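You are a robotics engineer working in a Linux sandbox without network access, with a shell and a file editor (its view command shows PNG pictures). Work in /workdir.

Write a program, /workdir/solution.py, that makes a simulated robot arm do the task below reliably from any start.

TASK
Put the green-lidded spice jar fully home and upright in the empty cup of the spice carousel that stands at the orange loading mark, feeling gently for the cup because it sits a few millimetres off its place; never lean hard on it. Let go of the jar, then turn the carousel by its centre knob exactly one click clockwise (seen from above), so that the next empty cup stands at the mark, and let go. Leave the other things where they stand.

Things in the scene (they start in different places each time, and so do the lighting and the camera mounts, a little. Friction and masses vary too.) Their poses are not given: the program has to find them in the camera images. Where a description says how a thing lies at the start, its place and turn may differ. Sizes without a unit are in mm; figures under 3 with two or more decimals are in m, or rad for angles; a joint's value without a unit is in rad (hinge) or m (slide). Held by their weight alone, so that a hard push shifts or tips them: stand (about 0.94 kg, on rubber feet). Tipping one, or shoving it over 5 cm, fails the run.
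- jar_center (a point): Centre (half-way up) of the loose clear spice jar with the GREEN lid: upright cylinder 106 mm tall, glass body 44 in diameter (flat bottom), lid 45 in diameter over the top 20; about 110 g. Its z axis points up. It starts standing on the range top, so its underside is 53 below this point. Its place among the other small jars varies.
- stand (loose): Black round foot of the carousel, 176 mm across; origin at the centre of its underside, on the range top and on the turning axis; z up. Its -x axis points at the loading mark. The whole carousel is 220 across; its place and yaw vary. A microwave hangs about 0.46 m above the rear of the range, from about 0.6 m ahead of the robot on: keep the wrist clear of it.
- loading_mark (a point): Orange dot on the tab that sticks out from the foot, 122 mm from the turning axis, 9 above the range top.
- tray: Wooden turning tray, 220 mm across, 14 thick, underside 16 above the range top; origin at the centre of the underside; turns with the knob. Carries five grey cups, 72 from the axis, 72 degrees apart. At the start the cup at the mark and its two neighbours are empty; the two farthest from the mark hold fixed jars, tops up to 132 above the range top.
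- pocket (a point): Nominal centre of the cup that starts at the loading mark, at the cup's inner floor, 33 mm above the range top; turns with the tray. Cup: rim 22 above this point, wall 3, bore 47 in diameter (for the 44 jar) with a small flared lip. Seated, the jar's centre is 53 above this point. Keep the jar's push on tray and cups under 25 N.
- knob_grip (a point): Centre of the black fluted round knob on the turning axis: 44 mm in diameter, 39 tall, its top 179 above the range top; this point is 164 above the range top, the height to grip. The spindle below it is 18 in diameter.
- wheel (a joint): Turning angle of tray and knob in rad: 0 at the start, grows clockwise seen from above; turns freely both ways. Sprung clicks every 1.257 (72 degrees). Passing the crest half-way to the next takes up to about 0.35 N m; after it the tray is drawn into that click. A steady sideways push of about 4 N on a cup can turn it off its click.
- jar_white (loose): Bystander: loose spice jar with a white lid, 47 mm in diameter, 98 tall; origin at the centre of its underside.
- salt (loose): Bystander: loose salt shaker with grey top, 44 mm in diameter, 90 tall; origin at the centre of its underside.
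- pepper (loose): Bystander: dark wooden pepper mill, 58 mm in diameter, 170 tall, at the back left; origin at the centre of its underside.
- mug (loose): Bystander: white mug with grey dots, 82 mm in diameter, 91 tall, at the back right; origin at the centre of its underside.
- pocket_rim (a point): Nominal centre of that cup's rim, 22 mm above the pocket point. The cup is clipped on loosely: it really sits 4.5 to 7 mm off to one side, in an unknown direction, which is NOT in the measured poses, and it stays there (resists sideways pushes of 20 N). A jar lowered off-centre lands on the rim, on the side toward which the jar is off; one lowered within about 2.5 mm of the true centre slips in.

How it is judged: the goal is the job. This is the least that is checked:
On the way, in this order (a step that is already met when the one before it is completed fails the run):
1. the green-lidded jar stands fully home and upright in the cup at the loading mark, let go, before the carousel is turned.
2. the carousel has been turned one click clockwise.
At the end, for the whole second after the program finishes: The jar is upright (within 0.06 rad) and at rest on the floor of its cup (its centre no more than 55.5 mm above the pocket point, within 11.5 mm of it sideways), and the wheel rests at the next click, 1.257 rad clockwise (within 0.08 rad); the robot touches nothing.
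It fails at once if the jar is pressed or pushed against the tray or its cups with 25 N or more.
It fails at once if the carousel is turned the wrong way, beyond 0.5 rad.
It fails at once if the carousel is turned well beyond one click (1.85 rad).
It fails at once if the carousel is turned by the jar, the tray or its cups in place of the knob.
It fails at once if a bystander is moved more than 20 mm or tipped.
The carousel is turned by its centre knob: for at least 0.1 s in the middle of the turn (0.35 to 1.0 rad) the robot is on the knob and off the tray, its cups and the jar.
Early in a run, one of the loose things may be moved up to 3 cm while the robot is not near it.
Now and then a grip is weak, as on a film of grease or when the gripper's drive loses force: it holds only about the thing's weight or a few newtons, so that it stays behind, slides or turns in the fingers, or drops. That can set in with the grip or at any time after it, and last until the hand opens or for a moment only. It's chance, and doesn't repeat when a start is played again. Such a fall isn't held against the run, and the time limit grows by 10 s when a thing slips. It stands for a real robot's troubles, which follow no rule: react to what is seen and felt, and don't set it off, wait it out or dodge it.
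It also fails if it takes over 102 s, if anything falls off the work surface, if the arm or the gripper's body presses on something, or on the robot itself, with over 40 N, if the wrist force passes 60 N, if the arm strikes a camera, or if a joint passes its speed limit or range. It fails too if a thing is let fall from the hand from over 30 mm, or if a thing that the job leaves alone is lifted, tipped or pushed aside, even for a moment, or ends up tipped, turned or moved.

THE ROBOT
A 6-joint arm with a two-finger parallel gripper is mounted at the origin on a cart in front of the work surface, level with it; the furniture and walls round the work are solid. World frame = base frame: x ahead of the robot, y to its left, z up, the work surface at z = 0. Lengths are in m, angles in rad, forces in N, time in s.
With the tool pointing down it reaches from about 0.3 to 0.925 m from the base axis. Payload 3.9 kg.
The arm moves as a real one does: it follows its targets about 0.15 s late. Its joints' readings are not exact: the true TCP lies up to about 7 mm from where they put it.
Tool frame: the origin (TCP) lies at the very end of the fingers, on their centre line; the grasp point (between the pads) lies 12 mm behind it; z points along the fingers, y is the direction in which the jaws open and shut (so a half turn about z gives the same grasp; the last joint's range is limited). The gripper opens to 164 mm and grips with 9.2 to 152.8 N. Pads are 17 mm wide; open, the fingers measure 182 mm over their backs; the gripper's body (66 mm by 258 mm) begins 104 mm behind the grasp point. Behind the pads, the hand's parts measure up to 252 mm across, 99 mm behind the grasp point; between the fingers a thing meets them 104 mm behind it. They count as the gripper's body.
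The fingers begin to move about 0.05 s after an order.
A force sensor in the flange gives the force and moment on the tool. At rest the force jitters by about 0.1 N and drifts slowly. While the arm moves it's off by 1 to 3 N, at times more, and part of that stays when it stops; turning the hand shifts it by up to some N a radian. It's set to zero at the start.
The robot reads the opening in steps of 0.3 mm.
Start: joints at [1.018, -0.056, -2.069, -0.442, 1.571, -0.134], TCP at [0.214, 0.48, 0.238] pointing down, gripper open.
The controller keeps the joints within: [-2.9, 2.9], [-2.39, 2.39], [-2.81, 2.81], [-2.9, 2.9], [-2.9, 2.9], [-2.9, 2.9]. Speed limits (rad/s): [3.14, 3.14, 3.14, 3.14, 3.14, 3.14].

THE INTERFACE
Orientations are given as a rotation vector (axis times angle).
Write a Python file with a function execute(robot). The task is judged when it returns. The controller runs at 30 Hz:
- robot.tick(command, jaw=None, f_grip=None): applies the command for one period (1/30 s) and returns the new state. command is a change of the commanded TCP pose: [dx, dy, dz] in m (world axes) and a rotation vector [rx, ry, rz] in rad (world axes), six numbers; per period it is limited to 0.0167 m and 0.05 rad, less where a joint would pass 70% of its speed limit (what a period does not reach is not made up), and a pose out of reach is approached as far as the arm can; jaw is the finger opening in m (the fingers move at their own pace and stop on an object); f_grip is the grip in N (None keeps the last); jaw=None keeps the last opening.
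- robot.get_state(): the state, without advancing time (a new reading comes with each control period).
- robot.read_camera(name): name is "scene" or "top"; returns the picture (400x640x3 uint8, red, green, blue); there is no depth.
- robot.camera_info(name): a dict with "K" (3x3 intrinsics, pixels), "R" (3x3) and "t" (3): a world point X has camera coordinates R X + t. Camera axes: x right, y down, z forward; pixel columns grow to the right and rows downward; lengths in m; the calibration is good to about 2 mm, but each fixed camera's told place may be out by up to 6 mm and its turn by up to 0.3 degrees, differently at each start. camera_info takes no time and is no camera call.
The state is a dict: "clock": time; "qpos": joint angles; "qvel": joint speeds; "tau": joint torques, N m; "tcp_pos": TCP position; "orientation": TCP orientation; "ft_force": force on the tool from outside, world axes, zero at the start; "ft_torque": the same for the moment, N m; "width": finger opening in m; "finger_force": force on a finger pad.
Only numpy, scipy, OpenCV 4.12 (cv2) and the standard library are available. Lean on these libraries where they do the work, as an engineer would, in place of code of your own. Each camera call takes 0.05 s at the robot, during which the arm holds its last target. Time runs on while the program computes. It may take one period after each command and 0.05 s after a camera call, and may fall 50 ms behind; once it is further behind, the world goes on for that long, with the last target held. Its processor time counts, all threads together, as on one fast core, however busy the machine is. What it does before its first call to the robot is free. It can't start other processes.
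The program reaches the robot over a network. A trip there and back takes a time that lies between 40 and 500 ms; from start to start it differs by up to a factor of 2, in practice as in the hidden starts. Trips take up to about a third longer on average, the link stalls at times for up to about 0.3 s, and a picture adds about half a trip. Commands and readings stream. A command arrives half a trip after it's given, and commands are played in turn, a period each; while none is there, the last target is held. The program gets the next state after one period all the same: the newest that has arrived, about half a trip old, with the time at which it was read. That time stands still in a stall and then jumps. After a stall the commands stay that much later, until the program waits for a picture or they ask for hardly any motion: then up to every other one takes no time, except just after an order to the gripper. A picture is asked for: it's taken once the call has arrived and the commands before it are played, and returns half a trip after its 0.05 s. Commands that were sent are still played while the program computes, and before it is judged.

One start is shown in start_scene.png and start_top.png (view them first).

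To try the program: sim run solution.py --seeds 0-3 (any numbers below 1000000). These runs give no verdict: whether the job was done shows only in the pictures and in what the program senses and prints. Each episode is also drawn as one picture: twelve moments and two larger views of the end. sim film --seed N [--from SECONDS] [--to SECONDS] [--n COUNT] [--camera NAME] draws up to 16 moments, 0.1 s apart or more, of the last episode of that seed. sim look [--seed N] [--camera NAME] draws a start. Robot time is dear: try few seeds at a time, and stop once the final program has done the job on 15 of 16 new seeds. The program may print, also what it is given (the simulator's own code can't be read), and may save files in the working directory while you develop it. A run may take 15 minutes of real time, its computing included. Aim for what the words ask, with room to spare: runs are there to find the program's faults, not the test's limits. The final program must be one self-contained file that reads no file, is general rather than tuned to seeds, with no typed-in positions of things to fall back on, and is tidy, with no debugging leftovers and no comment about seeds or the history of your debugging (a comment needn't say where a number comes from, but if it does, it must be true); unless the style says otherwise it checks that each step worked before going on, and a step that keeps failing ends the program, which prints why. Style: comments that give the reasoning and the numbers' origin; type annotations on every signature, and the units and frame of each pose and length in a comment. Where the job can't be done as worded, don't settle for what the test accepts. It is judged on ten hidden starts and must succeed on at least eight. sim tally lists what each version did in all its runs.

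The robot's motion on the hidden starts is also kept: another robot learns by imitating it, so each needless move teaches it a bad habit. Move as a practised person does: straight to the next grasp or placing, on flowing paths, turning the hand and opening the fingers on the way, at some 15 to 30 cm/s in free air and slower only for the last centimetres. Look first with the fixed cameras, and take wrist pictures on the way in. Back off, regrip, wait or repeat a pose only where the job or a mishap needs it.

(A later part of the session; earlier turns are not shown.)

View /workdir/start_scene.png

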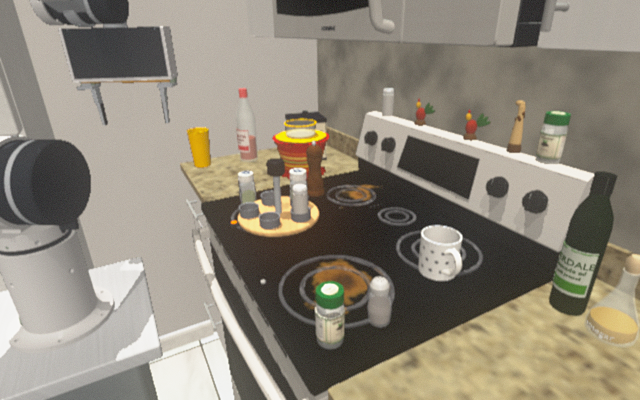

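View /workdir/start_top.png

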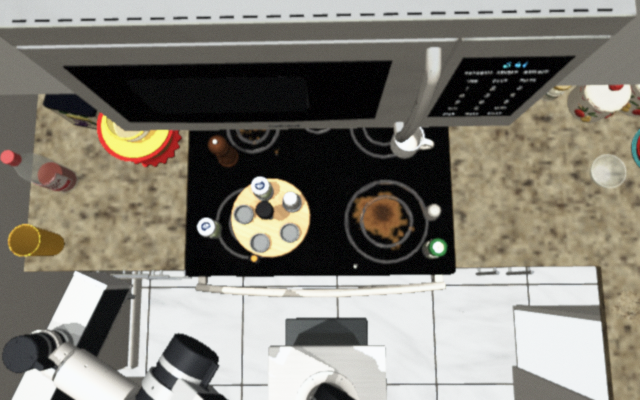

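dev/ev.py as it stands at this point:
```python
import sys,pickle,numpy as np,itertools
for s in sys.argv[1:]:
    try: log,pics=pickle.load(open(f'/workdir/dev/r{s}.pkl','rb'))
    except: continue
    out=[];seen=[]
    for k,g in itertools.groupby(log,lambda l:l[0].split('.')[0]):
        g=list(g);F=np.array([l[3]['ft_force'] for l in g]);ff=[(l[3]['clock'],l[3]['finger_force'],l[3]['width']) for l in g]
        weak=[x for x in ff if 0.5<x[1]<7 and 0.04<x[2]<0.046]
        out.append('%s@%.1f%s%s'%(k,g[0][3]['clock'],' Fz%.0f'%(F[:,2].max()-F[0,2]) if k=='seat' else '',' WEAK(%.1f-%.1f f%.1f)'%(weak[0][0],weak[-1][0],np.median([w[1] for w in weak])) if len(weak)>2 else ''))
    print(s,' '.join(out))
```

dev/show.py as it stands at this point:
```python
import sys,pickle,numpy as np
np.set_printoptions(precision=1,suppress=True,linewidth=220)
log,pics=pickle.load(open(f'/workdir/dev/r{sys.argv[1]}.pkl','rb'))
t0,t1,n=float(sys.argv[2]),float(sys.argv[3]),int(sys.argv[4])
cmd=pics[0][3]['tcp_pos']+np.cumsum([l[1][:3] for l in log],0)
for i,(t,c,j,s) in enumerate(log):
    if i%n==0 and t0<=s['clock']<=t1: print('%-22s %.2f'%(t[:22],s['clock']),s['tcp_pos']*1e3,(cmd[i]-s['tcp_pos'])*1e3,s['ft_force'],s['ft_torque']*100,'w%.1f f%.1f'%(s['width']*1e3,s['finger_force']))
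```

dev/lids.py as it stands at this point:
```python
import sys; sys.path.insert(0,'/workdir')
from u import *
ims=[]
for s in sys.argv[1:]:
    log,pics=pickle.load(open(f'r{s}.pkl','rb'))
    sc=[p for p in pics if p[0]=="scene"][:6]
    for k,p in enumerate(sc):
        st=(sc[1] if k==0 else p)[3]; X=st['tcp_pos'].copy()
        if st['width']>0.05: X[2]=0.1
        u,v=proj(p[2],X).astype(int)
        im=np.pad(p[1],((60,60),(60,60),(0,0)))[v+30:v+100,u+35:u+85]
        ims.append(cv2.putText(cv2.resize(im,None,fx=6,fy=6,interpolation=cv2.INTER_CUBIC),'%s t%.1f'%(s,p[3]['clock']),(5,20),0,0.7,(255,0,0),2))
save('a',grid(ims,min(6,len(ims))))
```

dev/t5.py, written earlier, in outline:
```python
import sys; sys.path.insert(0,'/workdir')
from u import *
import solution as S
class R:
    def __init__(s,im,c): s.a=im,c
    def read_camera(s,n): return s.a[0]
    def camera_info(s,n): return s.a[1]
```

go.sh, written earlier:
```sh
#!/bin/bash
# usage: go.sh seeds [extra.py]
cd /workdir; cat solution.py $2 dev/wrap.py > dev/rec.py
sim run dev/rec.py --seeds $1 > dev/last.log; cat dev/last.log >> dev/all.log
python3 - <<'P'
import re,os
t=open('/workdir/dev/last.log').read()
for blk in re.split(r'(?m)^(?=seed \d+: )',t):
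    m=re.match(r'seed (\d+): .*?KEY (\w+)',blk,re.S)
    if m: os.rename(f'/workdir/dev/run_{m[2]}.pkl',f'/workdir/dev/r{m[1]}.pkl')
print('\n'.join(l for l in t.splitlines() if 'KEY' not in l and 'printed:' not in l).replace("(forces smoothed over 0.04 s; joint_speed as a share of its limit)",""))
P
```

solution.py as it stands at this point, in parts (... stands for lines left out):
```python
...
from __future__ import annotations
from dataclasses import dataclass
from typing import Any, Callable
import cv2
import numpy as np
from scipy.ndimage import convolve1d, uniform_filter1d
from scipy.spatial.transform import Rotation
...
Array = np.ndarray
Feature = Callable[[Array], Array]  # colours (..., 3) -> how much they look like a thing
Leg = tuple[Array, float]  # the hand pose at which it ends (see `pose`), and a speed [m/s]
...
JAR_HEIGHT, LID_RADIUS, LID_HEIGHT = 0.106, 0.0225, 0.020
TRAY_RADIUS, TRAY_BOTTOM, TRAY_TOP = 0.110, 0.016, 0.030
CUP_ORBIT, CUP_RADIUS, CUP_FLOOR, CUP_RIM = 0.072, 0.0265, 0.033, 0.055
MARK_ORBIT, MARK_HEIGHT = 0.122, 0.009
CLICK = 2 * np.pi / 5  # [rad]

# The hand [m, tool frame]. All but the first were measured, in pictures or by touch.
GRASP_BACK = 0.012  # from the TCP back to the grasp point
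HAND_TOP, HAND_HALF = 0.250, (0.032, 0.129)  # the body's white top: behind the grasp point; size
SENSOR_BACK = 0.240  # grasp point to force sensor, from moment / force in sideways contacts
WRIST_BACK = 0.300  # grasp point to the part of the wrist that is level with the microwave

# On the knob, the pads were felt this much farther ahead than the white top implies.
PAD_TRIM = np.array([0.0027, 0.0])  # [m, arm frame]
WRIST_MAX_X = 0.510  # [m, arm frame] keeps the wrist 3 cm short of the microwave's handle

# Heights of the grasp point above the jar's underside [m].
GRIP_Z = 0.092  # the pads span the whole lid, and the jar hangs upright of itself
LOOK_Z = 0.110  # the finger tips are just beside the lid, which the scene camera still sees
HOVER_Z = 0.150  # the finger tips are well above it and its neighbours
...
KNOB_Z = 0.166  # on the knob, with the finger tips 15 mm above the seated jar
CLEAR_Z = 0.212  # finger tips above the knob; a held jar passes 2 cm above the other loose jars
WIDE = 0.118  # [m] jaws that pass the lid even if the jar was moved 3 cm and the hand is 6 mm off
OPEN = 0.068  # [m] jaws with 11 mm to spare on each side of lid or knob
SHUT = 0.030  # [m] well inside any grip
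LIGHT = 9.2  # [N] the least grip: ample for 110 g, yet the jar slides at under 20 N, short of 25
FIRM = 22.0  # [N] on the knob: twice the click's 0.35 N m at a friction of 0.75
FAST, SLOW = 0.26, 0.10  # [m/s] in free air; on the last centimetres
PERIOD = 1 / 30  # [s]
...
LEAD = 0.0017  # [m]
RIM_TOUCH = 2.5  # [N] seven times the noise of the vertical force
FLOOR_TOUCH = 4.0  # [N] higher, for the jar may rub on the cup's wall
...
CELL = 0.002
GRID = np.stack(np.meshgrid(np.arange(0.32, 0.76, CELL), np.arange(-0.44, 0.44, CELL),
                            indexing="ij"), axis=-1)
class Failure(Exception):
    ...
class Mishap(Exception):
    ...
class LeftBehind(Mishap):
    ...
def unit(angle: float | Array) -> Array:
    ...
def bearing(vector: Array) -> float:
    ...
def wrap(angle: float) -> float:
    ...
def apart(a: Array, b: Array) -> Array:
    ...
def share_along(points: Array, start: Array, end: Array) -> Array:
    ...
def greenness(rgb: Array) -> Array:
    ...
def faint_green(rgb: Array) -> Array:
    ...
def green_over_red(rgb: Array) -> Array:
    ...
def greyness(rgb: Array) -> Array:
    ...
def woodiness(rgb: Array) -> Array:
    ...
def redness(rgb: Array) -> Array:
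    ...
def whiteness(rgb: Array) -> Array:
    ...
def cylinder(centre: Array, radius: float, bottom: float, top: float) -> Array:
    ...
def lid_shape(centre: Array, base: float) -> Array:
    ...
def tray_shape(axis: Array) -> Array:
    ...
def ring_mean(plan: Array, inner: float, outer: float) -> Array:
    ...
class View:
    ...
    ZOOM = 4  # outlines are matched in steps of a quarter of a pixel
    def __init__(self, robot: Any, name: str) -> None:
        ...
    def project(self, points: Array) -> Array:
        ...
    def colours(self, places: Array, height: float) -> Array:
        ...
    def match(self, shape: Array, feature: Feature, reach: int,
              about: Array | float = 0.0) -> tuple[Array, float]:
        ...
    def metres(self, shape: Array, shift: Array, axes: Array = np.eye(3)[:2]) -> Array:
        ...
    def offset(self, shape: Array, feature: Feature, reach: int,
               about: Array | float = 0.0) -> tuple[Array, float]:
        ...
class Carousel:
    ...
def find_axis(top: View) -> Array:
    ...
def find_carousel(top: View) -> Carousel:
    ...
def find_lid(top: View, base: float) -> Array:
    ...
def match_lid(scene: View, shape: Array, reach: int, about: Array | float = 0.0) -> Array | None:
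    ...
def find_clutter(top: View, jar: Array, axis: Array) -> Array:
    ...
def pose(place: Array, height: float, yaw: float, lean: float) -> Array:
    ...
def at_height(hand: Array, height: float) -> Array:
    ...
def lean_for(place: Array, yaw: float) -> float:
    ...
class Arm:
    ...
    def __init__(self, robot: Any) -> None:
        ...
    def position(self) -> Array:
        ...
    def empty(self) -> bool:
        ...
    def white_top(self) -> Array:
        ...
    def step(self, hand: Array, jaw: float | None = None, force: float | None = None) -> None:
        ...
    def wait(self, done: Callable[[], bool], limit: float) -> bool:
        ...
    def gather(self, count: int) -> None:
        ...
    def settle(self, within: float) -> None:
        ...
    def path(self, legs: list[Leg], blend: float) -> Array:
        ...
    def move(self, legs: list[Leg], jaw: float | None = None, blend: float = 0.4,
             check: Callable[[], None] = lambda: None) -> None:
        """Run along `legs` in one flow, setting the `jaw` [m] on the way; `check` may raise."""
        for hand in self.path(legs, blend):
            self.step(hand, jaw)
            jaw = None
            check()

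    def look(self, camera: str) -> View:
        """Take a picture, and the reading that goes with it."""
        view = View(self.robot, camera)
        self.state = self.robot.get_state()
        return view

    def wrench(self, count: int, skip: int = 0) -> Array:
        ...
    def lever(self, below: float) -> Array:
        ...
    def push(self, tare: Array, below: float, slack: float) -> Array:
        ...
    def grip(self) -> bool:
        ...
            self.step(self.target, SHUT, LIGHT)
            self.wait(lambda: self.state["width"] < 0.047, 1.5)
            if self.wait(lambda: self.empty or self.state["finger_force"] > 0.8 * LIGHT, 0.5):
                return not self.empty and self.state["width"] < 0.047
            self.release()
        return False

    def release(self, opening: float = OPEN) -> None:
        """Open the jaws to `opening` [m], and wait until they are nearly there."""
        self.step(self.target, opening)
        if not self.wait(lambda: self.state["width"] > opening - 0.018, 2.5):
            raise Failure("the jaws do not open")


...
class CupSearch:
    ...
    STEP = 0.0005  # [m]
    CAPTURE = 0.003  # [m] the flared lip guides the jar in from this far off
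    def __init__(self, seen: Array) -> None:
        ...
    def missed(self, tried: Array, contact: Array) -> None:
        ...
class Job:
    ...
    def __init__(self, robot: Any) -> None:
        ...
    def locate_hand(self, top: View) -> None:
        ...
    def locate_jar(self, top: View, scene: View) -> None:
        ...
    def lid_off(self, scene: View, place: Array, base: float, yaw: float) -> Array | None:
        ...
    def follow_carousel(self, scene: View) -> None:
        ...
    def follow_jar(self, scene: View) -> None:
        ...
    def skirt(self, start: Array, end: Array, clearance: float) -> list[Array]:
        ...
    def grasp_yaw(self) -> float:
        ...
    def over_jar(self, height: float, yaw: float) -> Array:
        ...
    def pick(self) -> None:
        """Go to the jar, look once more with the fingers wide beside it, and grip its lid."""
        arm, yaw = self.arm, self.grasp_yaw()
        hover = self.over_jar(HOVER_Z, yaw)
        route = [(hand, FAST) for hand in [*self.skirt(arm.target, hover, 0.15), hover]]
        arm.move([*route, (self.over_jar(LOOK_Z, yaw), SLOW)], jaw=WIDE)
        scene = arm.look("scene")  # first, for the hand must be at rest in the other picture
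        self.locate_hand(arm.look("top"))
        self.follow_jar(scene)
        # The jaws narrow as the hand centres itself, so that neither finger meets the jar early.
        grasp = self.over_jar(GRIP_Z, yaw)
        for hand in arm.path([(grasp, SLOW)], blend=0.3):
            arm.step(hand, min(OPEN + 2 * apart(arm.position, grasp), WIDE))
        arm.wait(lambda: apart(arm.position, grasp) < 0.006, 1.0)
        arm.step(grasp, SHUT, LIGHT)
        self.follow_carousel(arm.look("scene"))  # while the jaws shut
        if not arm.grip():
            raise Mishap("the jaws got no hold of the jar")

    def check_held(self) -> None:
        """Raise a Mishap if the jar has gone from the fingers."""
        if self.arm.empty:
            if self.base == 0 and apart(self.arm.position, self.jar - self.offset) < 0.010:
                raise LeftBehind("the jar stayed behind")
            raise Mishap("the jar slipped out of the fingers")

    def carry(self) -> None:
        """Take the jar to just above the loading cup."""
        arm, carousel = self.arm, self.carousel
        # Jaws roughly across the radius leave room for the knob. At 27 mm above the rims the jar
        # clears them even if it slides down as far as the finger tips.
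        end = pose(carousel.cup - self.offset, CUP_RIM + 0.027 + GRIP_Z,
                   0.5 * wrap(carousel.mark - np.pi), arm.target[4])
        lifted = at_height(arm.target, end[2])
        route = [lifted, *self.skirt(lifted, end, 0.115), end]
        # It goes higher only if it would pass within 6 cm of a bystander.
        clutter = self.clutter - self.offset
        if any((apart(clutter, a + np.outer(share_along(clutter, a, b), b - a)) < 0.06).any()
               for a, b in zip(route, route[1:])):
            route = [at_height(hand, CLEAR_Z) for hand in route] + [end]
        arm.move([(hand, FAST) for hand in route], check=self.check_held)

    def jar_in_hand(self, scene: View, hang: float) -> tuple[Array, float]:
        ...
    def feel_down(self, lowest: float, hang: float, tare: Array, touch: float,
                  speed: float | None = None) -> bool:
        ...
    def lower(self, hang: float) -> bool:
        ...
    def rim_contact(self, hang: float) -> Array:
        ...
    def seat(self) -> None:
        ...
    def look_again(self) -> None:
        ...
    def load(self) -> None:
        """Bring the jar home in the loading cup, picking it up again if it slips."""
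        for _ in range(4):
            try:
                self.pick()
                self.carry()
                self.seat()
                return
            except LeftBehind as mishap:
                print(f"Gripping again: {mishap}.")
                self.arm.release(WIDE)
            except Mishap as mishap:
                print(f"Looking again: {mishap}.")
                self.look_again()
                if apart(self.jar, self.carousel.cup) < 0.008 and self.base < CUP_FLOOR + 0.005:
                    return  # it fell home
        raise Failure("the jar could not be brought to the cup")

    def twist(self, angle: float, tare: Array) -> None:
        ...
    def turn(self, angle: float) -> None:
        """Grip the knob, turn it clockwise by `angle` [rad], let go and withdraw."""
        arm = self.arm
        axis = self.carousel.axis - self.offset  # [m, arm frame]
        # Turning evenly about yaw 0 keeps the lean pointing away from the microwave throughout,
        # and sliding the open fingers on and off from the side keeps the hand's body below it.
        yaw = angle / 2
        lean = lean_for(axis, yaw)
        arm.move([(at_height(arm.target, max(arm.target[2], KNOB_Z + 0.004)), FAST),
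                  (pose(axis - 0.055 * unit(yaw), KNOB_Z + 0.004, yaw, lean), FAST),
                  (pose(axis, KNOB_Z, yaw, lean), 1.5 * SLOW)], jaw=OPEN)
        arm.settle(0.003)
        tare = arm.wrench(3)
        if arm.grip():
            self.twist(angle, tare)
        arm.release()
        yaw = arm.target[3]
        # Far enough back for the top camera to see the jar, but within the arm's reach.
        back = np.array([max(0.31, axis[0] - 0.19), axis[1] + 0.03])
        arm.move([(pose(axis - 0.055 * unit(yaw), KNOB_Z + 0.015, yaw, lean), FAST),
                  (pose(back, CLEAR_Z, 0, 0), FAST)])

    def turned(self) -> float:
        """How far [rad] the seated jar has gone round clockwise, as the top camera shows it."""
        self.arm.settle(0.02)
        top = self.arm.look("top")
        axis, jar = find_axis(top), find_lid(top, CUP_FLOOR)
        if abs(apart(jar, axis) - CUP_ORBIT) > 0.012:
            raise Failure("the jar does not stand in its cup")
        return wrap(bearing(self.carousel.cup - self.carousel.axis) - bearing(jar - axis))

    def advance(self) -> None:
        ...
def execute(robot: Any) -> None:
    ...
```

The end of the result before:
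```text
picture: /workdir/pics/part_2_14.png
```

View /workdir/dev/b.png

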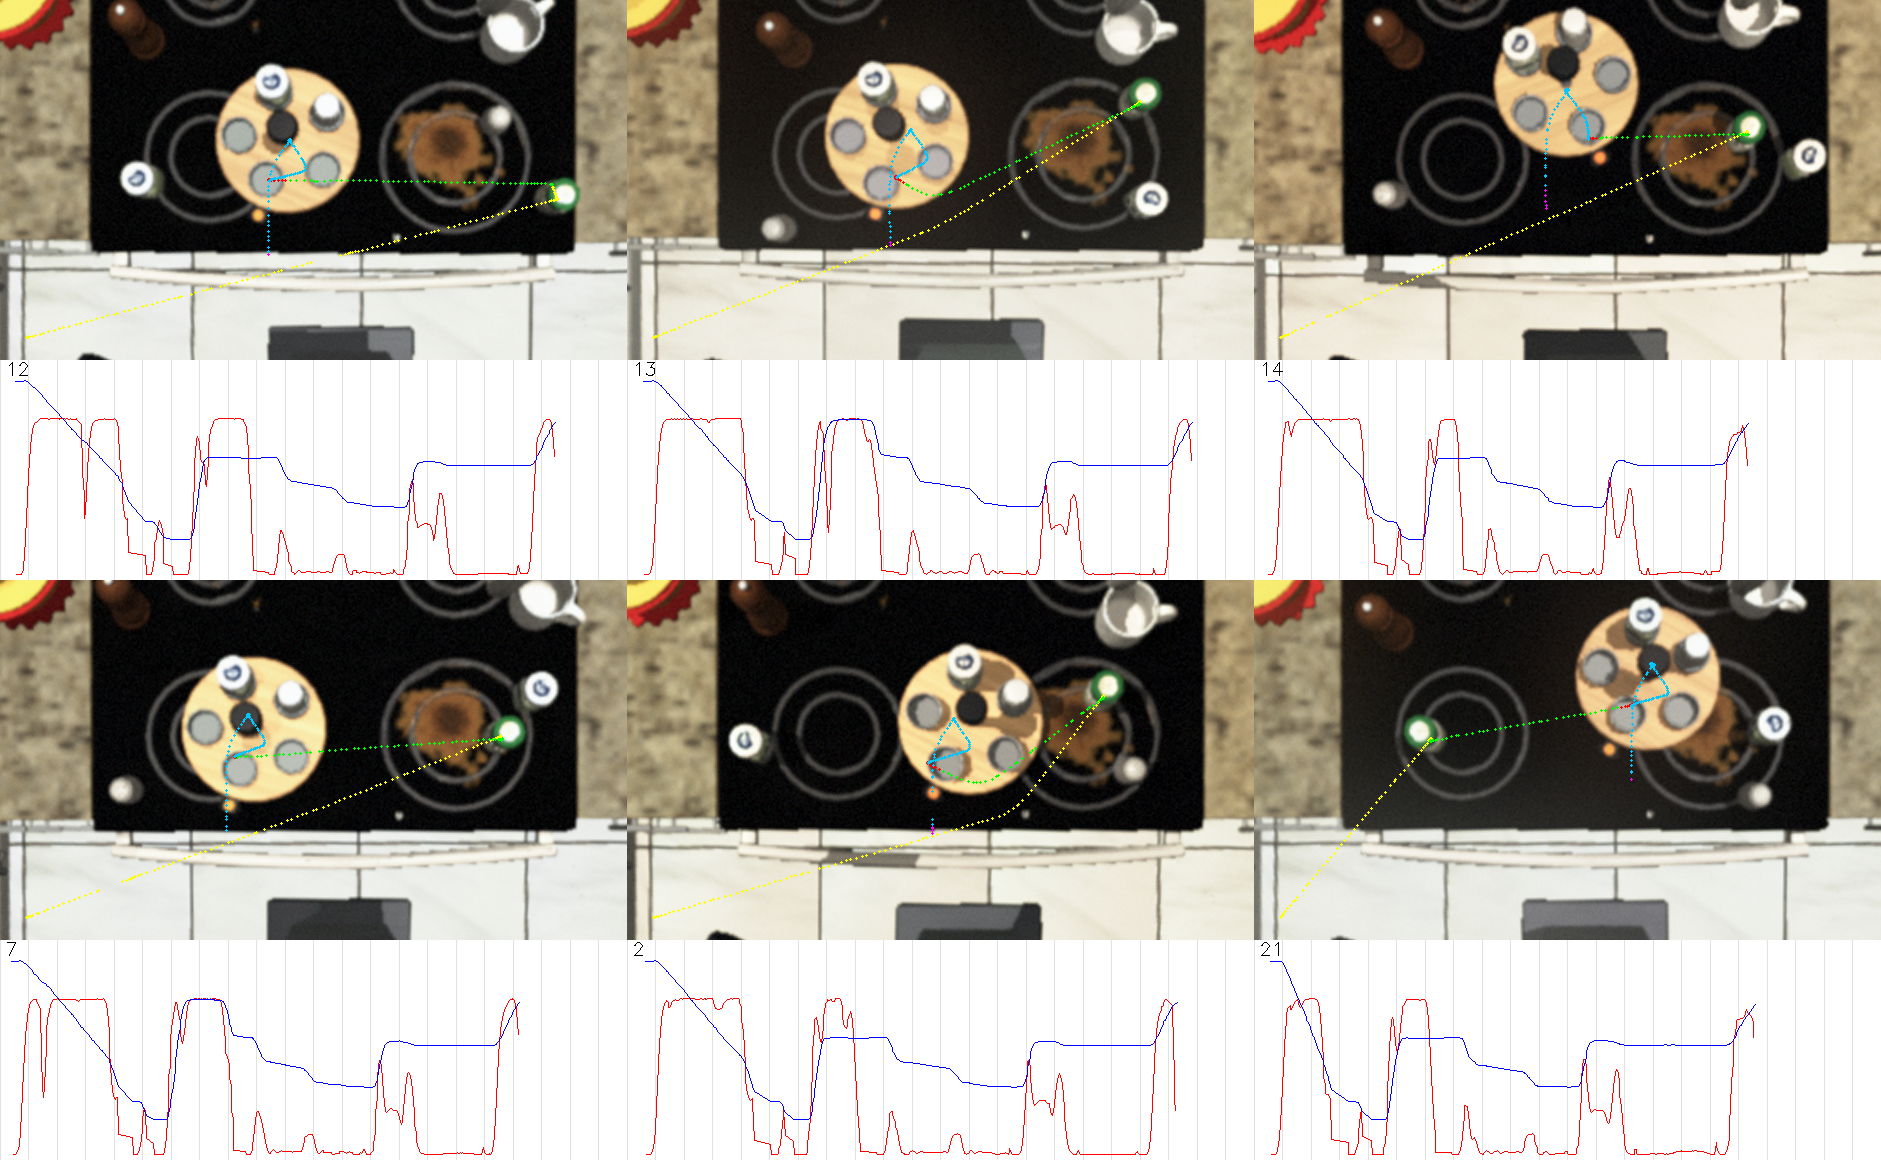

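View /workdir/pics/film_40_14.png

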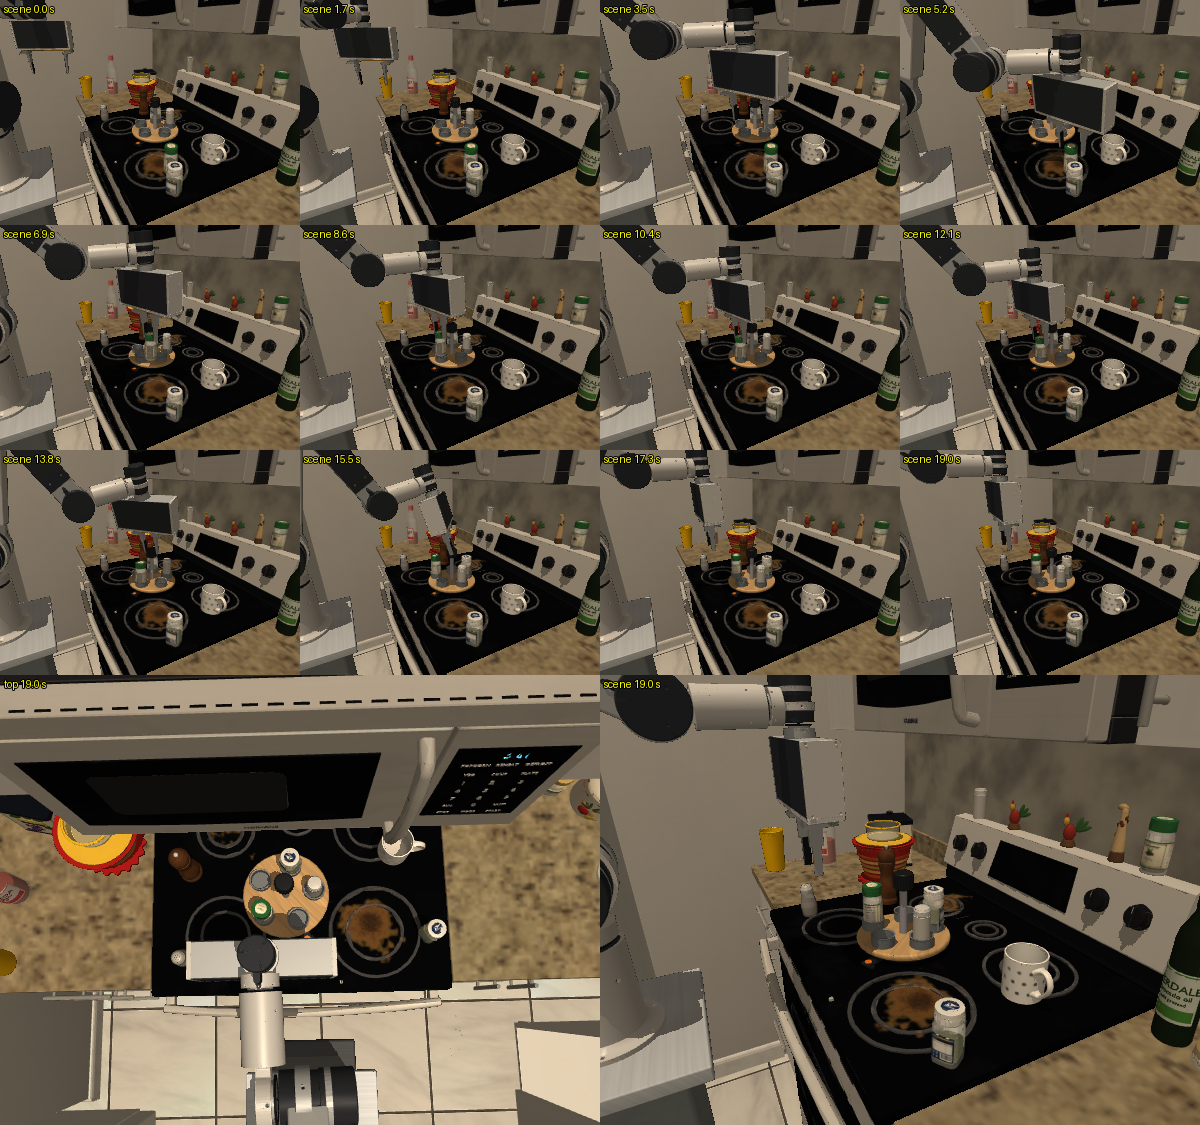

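```bash
cd /workdir; python3 - <<'E'
t=open('solution.py').read()
def rep(a,b,n=1):
    global t
    assert t.count(a)==n,(a,t.count(a)); t=t.replace(a,b)
rep("np.array([0.0027, 0.0])","np.array([0.0038, 0.0008])")
rep("# On the knob, the pads were felt this much farther ahead than the white top implies.","# On the knob and in the cup, the pads were felt this far from where the white top puts them.")
rep('''    def look(self, camera''','''    def close_in(self, legs: list[Leg], blend: float) -> None:
        """Run along `legs` to the jar or the knob, narrowing the jaws as the hand nears it.

        The jaws narrow no faster than the way that is left, so neither finger meets it early.
        """
        for hand in self.path(legs, blend):
            self.step(hand, min(OPEN + 2 * apart(self.position, legs[-1][0]), WIDE))

    def look(self, camera''')
rep('''        # The jaws narrow as the hand centres itself, so that neither finger meets the jar early.
''','')
rep('''        for hand in arm.path([(grasp, SLOW)], blend=0.3):
            arm.step(hand, min(OPEN + 2 * apart(arm.position, grasp), WIDE))
''','''        arm.close_in([(grasp, SLOW)], blend=0.3)
''')
rep('''        """Open the jaws to `opening` [m], and wait until they are nearly there."""
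        self.step(self.target, opening)
        if not self.wait(lambda: self.state["width"] > opening - 0.018, 2.5):''','''        """Open the jaws to `opening` [m], and wait until they are `clear` [m] apart."""
        self.step(self.target, opening)
        if not self.wait(lambda: self.state["width"] > clear, 2.5):''')
rep("def release(self, opening: float = OPEN) -> None:","def release(self, opening: float = OPEN, clear: float = 0.050) -> None:")
rep("self.arm.release(WIDE)","self.arm.release(WIDE, clear=0.090)")
i=t.index("        arm.move([(at_height(arm.target, max(arm.target[2], KNOB_Z");j=t.index("    def turned(")
t=t[:i]+'''        arm.close_in([(at_height(arm.target, max(arm.target[2], KNOB_Z + 0.002)), FAST),
                      (pose(axis, KNOB_Z, yaw, lean), 1.5 * SLOW)], blend=0.4)
        arm.settle(0.003)
        tare = arm.wrench(3)
        if arm.grip():
            self.twist(angle, tare)
        arm.release(WIDE, clear=0.060)
        # Far enough back for the top camera to see the jar, but within the arm's reach.
        arm.move([(pose(np.array([max(0.31, axis[0] - 0.19), axis[1]]), CLEAR_Z, 0, 0), FAST)])

'''+t[j:]
i=t.index("        # It goes higher only if");j=t.index("        arm.move([(hand, FAST) for hand in route], check")
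t=t[:i]+'''        if any(self.passes_bystander(a, b) for a, b in zip(route, route[1:])):
            route = [at_height(hand, CLEAR_Z) for hand in route] + [end]
'''+t[j:]
rep('''    def carry(self)''','''    def passes_bystander(self, start: Array, end: Array) -> bool:
        """Whether a jar carried between two hand poses comes within 4 cm of a bystander ahead."""
        clutter = self.clutter - self.offset
        share = share_along(clutter, start, end)
        gap = apart(clutter, start + np.outer(share, end - start)) - LID_RADIUS
        return bool(np.any((share > 0) & (gap < 0.04)))

    def carry(self)''')
open('solution.py','w').write(t)
E
cat dev/x_diag.py > dev/x_a.py; cat >> dev/x_a.py <<'E'
# faults: grip left open at the lift; 6 mm aim error; first knob turn with loose jaws
_n={'c':0,'t':0}
_carry=Job.carry
def carry(self):
    _n['c']+=1
    if _n['c']==1:
        self.arm.release(); self.arm.move([(self.arm.target+[0,0,0.035,0,0],FAST)]); self.arm.step(self.arm.target,SHUT); self.arm.gather(12)
    _carry(self)
Job.carry=carry
_ci=CupSearch.__init__
def ci(self,seen):
    e=0.006*unit(seen[0]*1e5); print('  injected',np.round(e*1e3,1),'true',np.round(seen*1e3,1)); _ci(self,seen+e)
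CupSearch.__init__=ci
_tw=Job.twist
def tw(self,a,tare):
    _n['t']+=1
    if _n['t']==1: self.arm.release(); self.arm.move([(self.arm.target-[0,0,0,a,0],FAST)])
    else: _tw(self,a,tare)
Job.twist=tw
E
cat dev/x_diag.py > dev/x_b.py; cat >> dev/x_b.py <<'E'
# fault: the jar drops out while over the cup
_n={'c':0}
_low=Job.lower
def low(self,h):
    _n['c']+=1
    if _n['c']==1:
        self.arm.move([(self.arm.target+[0,0,0.012,0,0],SLOW)]); self.arm.release(); self.arm.gather(8); self.arm.step(self.arm.target,SHUT); self.arm.gather(12)
    return _low(self,h)
Job.lower=low
E
cat dev/x_diag.py > dev/x_c.py; cat >> dev/x_c.py <<'E'
# fault: the jar hangs 15 mm lower than believed
_carry=Job.carry
def carry(self):
    self.arm.release(); self.arm.move([(self.arm.target+[0,0,0.015,0,0],SLOW)]); self.arm.gather(5); self.arm.grip(); _carry(self)
Job.carry=carry
E
dev/go.sh 22-23 dev/x_a.py; dev/go.sh 24 dev/x_b.py; dev/go.sh 25 dev/x_c.py; python3 dev/ev.py 22 23 24 25
```

```text
seed 22: ran (40.38 s, 0.17 s of it while the program computed)
  peaks : {'wrist_N': 14.92, 'joint_speed': 0.36}
    Gripping again: the jar stayed behind.
    Gripping again: the jar stayed behind.
    The jar has been moved by 17 mm.
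    Gripping again: the jar stayed behind.
      inhand [-0.4 -0. ] 93.5 
      injected [ 5.1 -3.2] true [ 435.8 -113.6]
      stop True 20.5 yield [-0.  0.]
      contact [ 22. -30.] at [ 440.8 -116.8]
      inhand [0.3 0. ] 93.7 
    The jar is on the rim; feeling on.
      stop True -1.3 yield [0.  1.2]
      inhand [0.7 0.1] 94.2 
    The carousel stands at -0.01 rad, not at the next click.
      knob yield [-2.1  1. ] endF [ 7.2  4.7 -3.4] max 16.3 lean 0.0
    Done: the jar is seated and the carousel is turned by 1.25 rad.
seed 23: ran (38.39 s, 0.17 s of it while the program computed)
  peaks : {'wrist_N': 9.58, 'joint_speed': 0.39}
    The carousel has been moved by 16 mm.
    Gripping again: the jar stayed behind.
    The jar has been moved by 4 mm.
      inhand [-3.5  0.8] 92.8 
      injected [4.7 3.7] true [415.6 175.7]
      stop True 21.3 yield [-0. -0.]
      contact [-13.   6.] at [420.3 179.4]
      inhand [-3.   0.7] 92.9 
    The jar is on the rim; feeling on.
      stop True 21.1 yield [-0.1 -0. ]
      contact [14. -6.] at [423.8 177.9]
      inhand [-2.9  0.7] 92.8 
    The jar is on the rim; feeling on.
      stop True 21.1 yield [-0.  0.]
      contact [17. 14.] at [418.8 175.5]
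      inhand [-3.2  0.8] 93.1 
    The jar is on the rim; feeling on.
      stop True 20.7 yield [0. 0.]
      contact [-12.  23.] at [414.9 177.4]
      inhand [-3.5  0.8] 92.8 
    The jar is on the rim; feeling on.
      stop True -0.2 yield [-1.6  0.6]
      inhand [-2.8  0.7] 93.1 
    The carousel stands at -0.00 rad, not at the next click.
      knob yield [-0.5 -2.1] endF [-8.2 -4.   0.5] max 15.6 lean 0.0
    Done: the jar is seated and the carousel is turned by 1.26 rad.
seed 22 drawn, picture: /workdir/pics/film_45_22.png
seed 23 drawn, picture: /workdir/pics/film_45_23.png
2 run
seed 24: ran (19.27 s, 0.15 s of it while the program computed)
  peaks : {'wrist_N': 10.73, 'joint_speed': 0.41}
      inhand [-0.7 -0. ] 92.8 
    Looking again: the jar slipped out of the fingers.
      knob yield [-0.3 -0.9] endF [ 4.1  5.9 -0. ] max 10.6 lean 0.0
    Done: the jar is seated and the carousel is turned by 1.25 rad.
seed 24 drawn, picture: /workdir/pics/film_46_24.png
1 run
seed 25: ran (21.91 s, 0.1 s of it while the program computed)
  peaks : {'wrist_N': 11.94, 'joint_speed': 0.36}
    The carousel has been moved by 25 mm.
      inhand [-0.1  0. ] 106.8 
      stop True 0.4 yield [-0.1 -0.1]
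      inhand [ 0.6 -0. ] 106.6 
      knob yield [-0.8 -0.4] endF [ 6.3  4.7 -0.4] max 13.7 lean 0.0
    Done: the jar is seated and the carousel is turned by 1.24 rad.
seed 25 drawn, picture: /workdir/pics/film_47_25.png
1 run
22 pick@0.6 carry@4.2 release@5.7 pick@6.5 carry@8.9 release@9.5 pick@10.2 carry@12.8 release@13.4 pick@14.1 carry@16.4 seat@18.7 Fz10 turn@26.9 turned@31.9 turn@32.2 turned@38.7
23 pick@0.5 carry@5.6 release@6.8 pick@7.4 carry@9.7 seat@12.6 Fz11 turn@26.4
24 pick@0.5 carry@4.4 seat@6.2 Fz2 look_again@9.0 turn@10.9
25 pick@0.6 carry@5.9 seat@9.5 Fz12 turn@14.8 turned@20.2
```

```bash
cd /workdir/dev; python3 show.py 22 7.0 13.6 3 | cut -c1-150; python3 lids.py 22 23
```

View /workdir/dev/a.png

```text
pick.move              7.03 [487.9 269.6 127.2] [ -0.1  -0.2 -16.5] [0.5 2.2 0.2] [4.1 0.4 4.5] w118.0 f0.0
pick.move              7.12 [488.3 269.7 128.6] [ -0.4  -0.3 -26.1] [-1.8  1.8  0.2] [ 3.3 15.8  8. ] w118.0 f0.0
pick.move              7.23 [489.3 270.1 123.9] [ -1.4  -0.7 -25.3] [0.1 2.2 1.4] [ 4.7 -0.1  6.4] w118.0 f0.0
pick.move              7.25 [489.2 270.1 122.5] [ -1.3  -0.7 -24.4] [0.1 2.  1.1] [ 5.9 -0.4  6.2] w118.0 f0.0
pick.close_in          8.03 [488.  269.6  98.3] [-0.1 -0.2 -0.3] [-1.   3.   0.4] [7.7 1.3 9.5] w118.0 f0.0
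pick.close_in          8.12 [488.  269.6  98.2] [-0.1 -0.2 -3.2] [-0.7  2.7  0.3] [6.6 0.6 9.3] w118.0 f0.0
pick.close_in          8.23 [488.  269.6  98.2] [ -0.1  -0.2 -11.6] [-0.9  2.6  0.8] [7.4 1.1 8.5] w108.9 f0.0
pick.close_in          8.33 [488.2 269.7  96.9] [ -0.3  -0.3 -16.2] [0.2 2.8 1.5] [ 6.7 -0.1  8.3] w94.5 f0.0
pick.close_in          8.43 [488.2 269.7  91.4] [ -0.3  -0.3 -11.3] [-0.8  2.5  0.6] [5.8 1.2 8.4] w79.8 f0.0
pick.grip              8.78 [487.9 269.6  80.3] [-0.  -0.2 -0.2] [-1.   2.   0.8] [5.9 0.6 8. ] w56.2 f0.0
pick.grip.wait         8.89 [488.  269.6  80.3] [-0.1 -0.3 -0.3] [-1.2  1.8  1. ] [ 5.7 -0.1  8. ] w44.9 f9.2
carry.carry.move       8.99 [488.  269.6  80.3] [-0.1 -0.2  0.3] [-1.1  1.8  1.3] [3.4 2.8 7.5] w44.9 f9.2
carry.carry.move       9.08 [488.  269.6  80.3] [-0.1 -0.3  7.4] [-1.1  1.9  1.5] [0.1 1.7 8.5] w44.9 f9.2
carry.carry.move       9.19 [488.  269.6  80.3] [-0.1 -0.3 26.3] [-1.   2.1  1.6] [-0.7  1.7  7.6] w44.9 f9.2
carry.carry.move       9.29 [486.7 269.   81.5] [ 1.2  0.  50.2] [ 0.2  2.1 -3.6] [2.7 3.6 4.4] w44.9 f9.2
carry.carry.move       9.39 [486.4 268.8  91.8] [ 0.7 -5.4 60.3] [ 0.3  1.6 -2.4] [4.8 0.3 4.6] w44.6 f9.2
carry.carry.move       9.49 [487.  269.  111.7] [ -2.3 -22.5  49.3] [ 2.6  3.2 -0.7] [ 8.  -1.2  4. ] w34.3 f0.0
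release.wait           9.59 [487.5 267.3 134.6] [ -2.8 -20.8  26.4] [-0.5  3.   1.8] [24.4 -2.1  8.1] w30.5 f0.0
release.wait           9.69 [486.6 258.5 151.6] [ -1.9 -12.1   9.4] [-1.4  2.   1.4] [-7.9 13.6  7.6] w30.2 f0.0
release.wait           9.77 [486.4 251.9 158.3] [-1.7 -5.4  2.6] [-0.1  1.   2. ] [-10.2   0.9   7.3] w37.1 f0.0
release.wait           9.88 [485.3 247.8 160.5] [-0.6 -1.3  0.4] [0.2 2.1 0.6] [0.9 2.2 6. ] w53.5 f0.0
release.wait           9.98 [484.8 247.  160.6] [-0.1 -0.5  0.3] [0.3 2.3 0.4] [ 5.6 -0.3  6.4] w68.4 f0.0
release.wait           10.09 [484.7 246.9 160.7] [-0.  -0.4  0.2] [0.7 2.4 0.2] [ 5.5 -1.3  4.5] w84.5 f0.0
pick.move              10.19 [484.7 246.8 160.8] [ 0.  -0.3  0.1] [0.5 2.6 0.3] [ 6.5 -0.8  5.8] w99.4 f0.0
pick.move              10.28 [484.7 246.8 160.9] [ 0.2  0.9 -1.2] [0.4 2.3 0.1] [ 6.3 -0.9  5.8] w112.7 f0.0
pick.move              10.39 [484.8 246.7 161. ] [ 1.1  8.1 -8.7] [ 0.5  2.3 -0. ] [ 5.1 -1.   3.6] w117.4 f0.0
pick.move              10.48 [484.8 246.7 160.9] [  2.5  18.  -21.6] [0.3 1.7 0.8] [1.3 2.8 4.5] w118.0 f0.0
pick.move              10.58 [485.7 249.3 158.5] [  2.2  19.8 -31.1] [-0.6  0.3  1.7] [-9.8  2.7  4.2] w118.0 f0.0
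pick.move              10.68 [486.9 256.7 150.1] [  1.   12.7 -32.8] [0.2 3.2 0.9] [ 8.  -2.3  5.7] w118.0 f0.0
pick.move              10.78 [487.6 264.1 138. ] [  0.2   5.3 -30.4] [-0.8  2.1  1.6] [17.6 -3.5  3.8] w118.0 f0.0
pick.move              10.88 [487.9 267.5 127.4] [  0.    1.8 -26.8] [-0.9  2.1  0.1] [11.1  0.6  4. ] w118.0 f0.0
pick.move              10.99 [488.  268.8 115.4] [ -0.1   0.6 -17.2] [-0.2  2.3 -0.7] [7.4 0.5 5.6] w118.0 f0.0
pick.move              11.09 [487.9 269.  106.5] [-0.   0.4 -8.4] [-0.4  3.7 -0.4] [ 9.3 -1.2  8.7] w118.0 f0.0
pick.close_in          11.72 [488.  269.5  98.2] [-0.3  0.1 -0.5] [0.3 1.7 0.7] [ 6.2 -0.7  5.1] w118.0 f0.0
pick.close_in          11.82 [488.  269.4  98.2] [-2.5  2.9 -4. ] [0.7 2.  0.6] [ 6.1 -1.   4.1] w117.4 f0.0
pick.close_in          11.92 [488.  269.5  98.1] [ -6.6   8.  -10.8] [0.1 1.5 1.1] [ 5.2 -1.8  5.9] w107.8 f0.0
pick.close_in          12.03 [487.3 270.7  96.8] [ -9.5  11.3 -15.4] [0.  1.  1.4] [-1.1 -5.5  5.4] w103.6 f0.0
pick.close_in          12.11 [485.1 273.4  93.2] [ -8.2   9.6 -13.2] [0.  1.8 1.1] [ 1.8 -3.6  5.7] w103.0 f0.0
pick.wait              12.22 [480.5 278.6  85.9] [-3.6  4.5 -5.9] [-0.6  2.   0.2] [9.9 2.3 5.2] w102.2 f0.0
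pick.grip.wait         12.57 [477.1 283.2  80.3] [-0.2 -0.1 -0.2] [-0.4  1.3  0.8] [ 5.3 -1.   2.9] w72.3 f0.0
pick.grip.wait         12.68 [477.1 283.2  80.3] [-0.2 -0.1 -0.2] [-0.2  1.   0.7] [ 3.1 -0.7  3.6] w56.2 f0.0
pick.grip.wait         12.78 [477.  283.2  80.2] [-0.1 -0.2 -0.2] [-0.4  1.2  0.4] [6.2 0.7 3.4] w44.9 f9.2
carry.carry.move       12.88 [477.  283.2  80.2] [-0.1 -0.2  0.3] [-0.5  0.9  0.5] [ 5.5 -0.2  4.1] w44.9 f9.2
carry.carry.move       12.97 [477.  283.2  80.2] [-0.1 -0.2  7.4] [-0.4  1.7  0.8] [11.6  2.2  3.6] w44.9 f9.2
carry.carry.move       13.07 [477.  283.2  80.2] [-0.1 -0.2 26.4] [-0.3  1.2  1.1] [1.1 1.4 2.8] w44.9 f9.2
carry.carry.move       13.18 [475.8 282.7  81.2] [ 1.   0.  50.5] [-0.4  1.5 -3.4] [2.  3.2 4.8] w44.9 f9.2
carry.carry.move       13.28 [475.4 282.5  91.8] [ 0.9 -5.4 60.3] [-1.1  1.9 -2.8] [5.9 0.9 5.3] w44.6 f9.2
carry.carry.move       13.38 [475.9 282.7 109.8] [ -1.5 -22.6  51.1] [-1.   2.8 -1.2] [ 4.4 -0.3  6.6] w34.9 f0.0
release.wait           13.48 [476.3 281.4 134.6] [ -1.8 -21.4  26.4] [-0.5  3.   0.8] [22.1  0.8  5.4] w30.5 f0.0
release.wait           13.58 [475.6 272.8 151.6] [ -1.1 -12.8   9.4] [-1.5  0.9  0.9] [-8.9 12.4  6.2] w30.2 f0.0
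```

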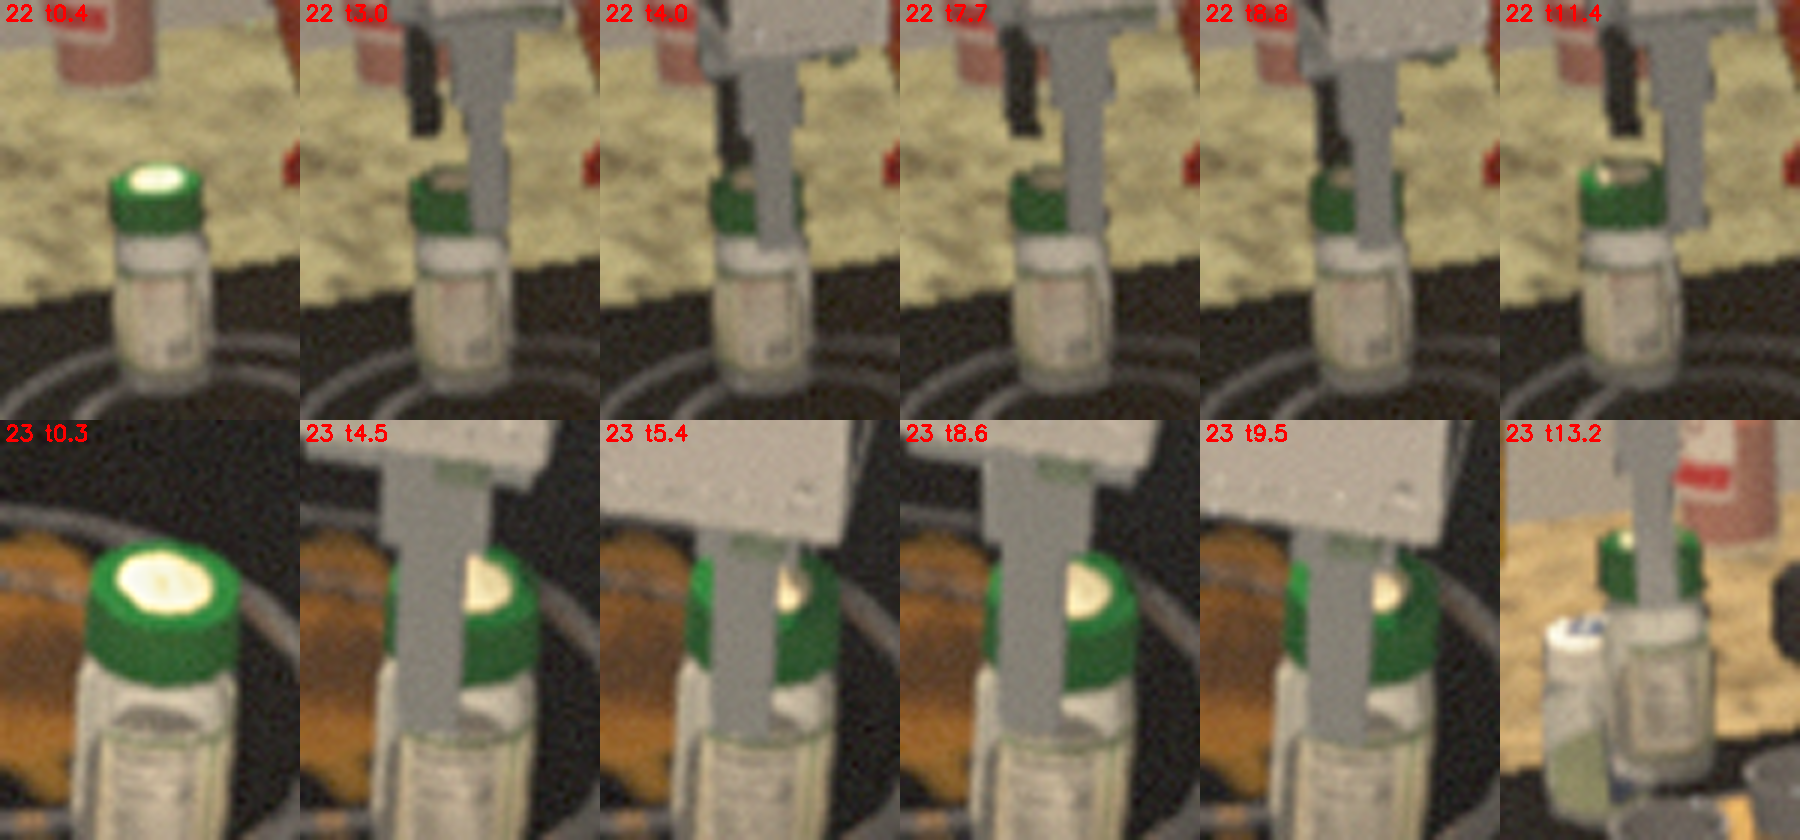

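```bash
cd /workdir/dev; cat > t8.py <<'E'
from t5 import *
from scipy.spatial.transform import Rotation as Rot
ims=[]
for s in map(int,sys.argv[1:]):
    log,pics=run(s);top0,sc0=V(*pics[0][1:3]),V(*pics[1][1:3]);c=S.find_carousel(top0);bias=sc0.match(S.tray_shape(c.axis),S.woodiness,12)[0]
    k=[i for i,p in enumerate(pics) if p[0]=='top' and p[3]['width']<0.05][0]
    top,sc,st=V(*pics[k][1:3]),V(*pics[k+1][1:3]),pics[k+1][3]
    Rr=Rot.from_rotvec(st['orientation']);pos=st['tcp_pos']+Rr.apply([0,0,-.012])
    w=pos+Rr.apply(np.array([[a*.032,b*.129,-.25] for a in(-1,1) for b in(-1,1)]));off,q=top.offset(w,S.whiteness,10)
    sh=S.lid_shape(pos[:2]+off+S.PAD_TRIM,pos[2]-.092);d=S.match_lid(sc,sh,17,bias)
    moved=np.zeros(2)
    for r in(20,2): moved+=sc.offset(S.tray_shape(c.axis+moved),S.woodiness,r,bias)[0]
    true=S.find_axis(V(*pics[-1][1:3]))-c.axis
    print(s,'off',off*1e3,round(q,2),'lid',d,'rough',sc.match(sh,S.faint_green,17,bias)[0],'bias',bias,'moved',moved*1e3,'final',true*1e3,'cupoff',(c.cup-c.axis-.072*S.unit(c.mark))*1e3,'yaw',np.degrees(S.bearing(Rr.apply([1,0,0]))).round())
    def draw(v,items,cx,w,h,f):
        o=np.round(cx).astype(int)-[w//2,h//2];im=cv2.resize(v.rgb[o[1]:o[1]+h,o[0]:o[0]+w].astype(np.uint8),None,fx=f,fy=f,interpolation=cv2.INTER_CUBIC)
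        for px,col in items: cv2.polylines(im,[cv2.convexHull(((px-o+.5)*f).astype(np.int32))],1,col,1)
        return im
    p=sc.project(sh)+bias
    cup=sc.project(S.cylinder(c.cup+moved,.0265,.03,.055))+bias
    a=draw(sc,[(p,(255,0,0)),(p+d,(0,0,255)),(cup,(255,0,0)),(sc.project(S.tray_shape(c.axis+moved))+bias,(255,0,0))],p.mean(0)+[10,30],60,90,8)
    p=top.project(w+[*off,0]);b=draw(top,[(p,(255,0,0))],p.mean(0),160,90,3)
    ims.append(np.vstack([a,b]))
save('a',grid(ims,4))
E
python3 t8.py 23 22 12 13
```

View /workdir/dev/a.png

```text
23 off [ 3.23 -3.38] 0.24 lid [-1.38  0.79] rough [-0.98  0.82] bias [-1.63 -1.31] moved [-13.53  -9.22] final [-14.25  -9.29] cupoff [0.03 5.24] yaw -13.0
22 off [-0.42 -1.68] 0.4 lid [-0.1   1.36] rough [-0.27  1.46] bias [-1.32  0.19] moved [0.17 0.32] final [-0. -0.] cupoff [ 5.41 -1.67] yaw 5.0
12 off [0.94 3.49] 0.43 lid [-0.86  0.96] rough [-0.44  0.97] bias [0.75 1.23] moved [-0.22 -0.44] final [-0.31 -0.03] cupoff [5.89 3.11] yaw -11.0
13 off [6.24 2.49] 0.41 lid [-0.82  0.77] rough [-0.79  1.02] bias [-1.98 -0.23] moved [ 14.66 -20.61] final [ 14.21 -20.46] cupoff [-4.45  1.56] yaw -8.0
```

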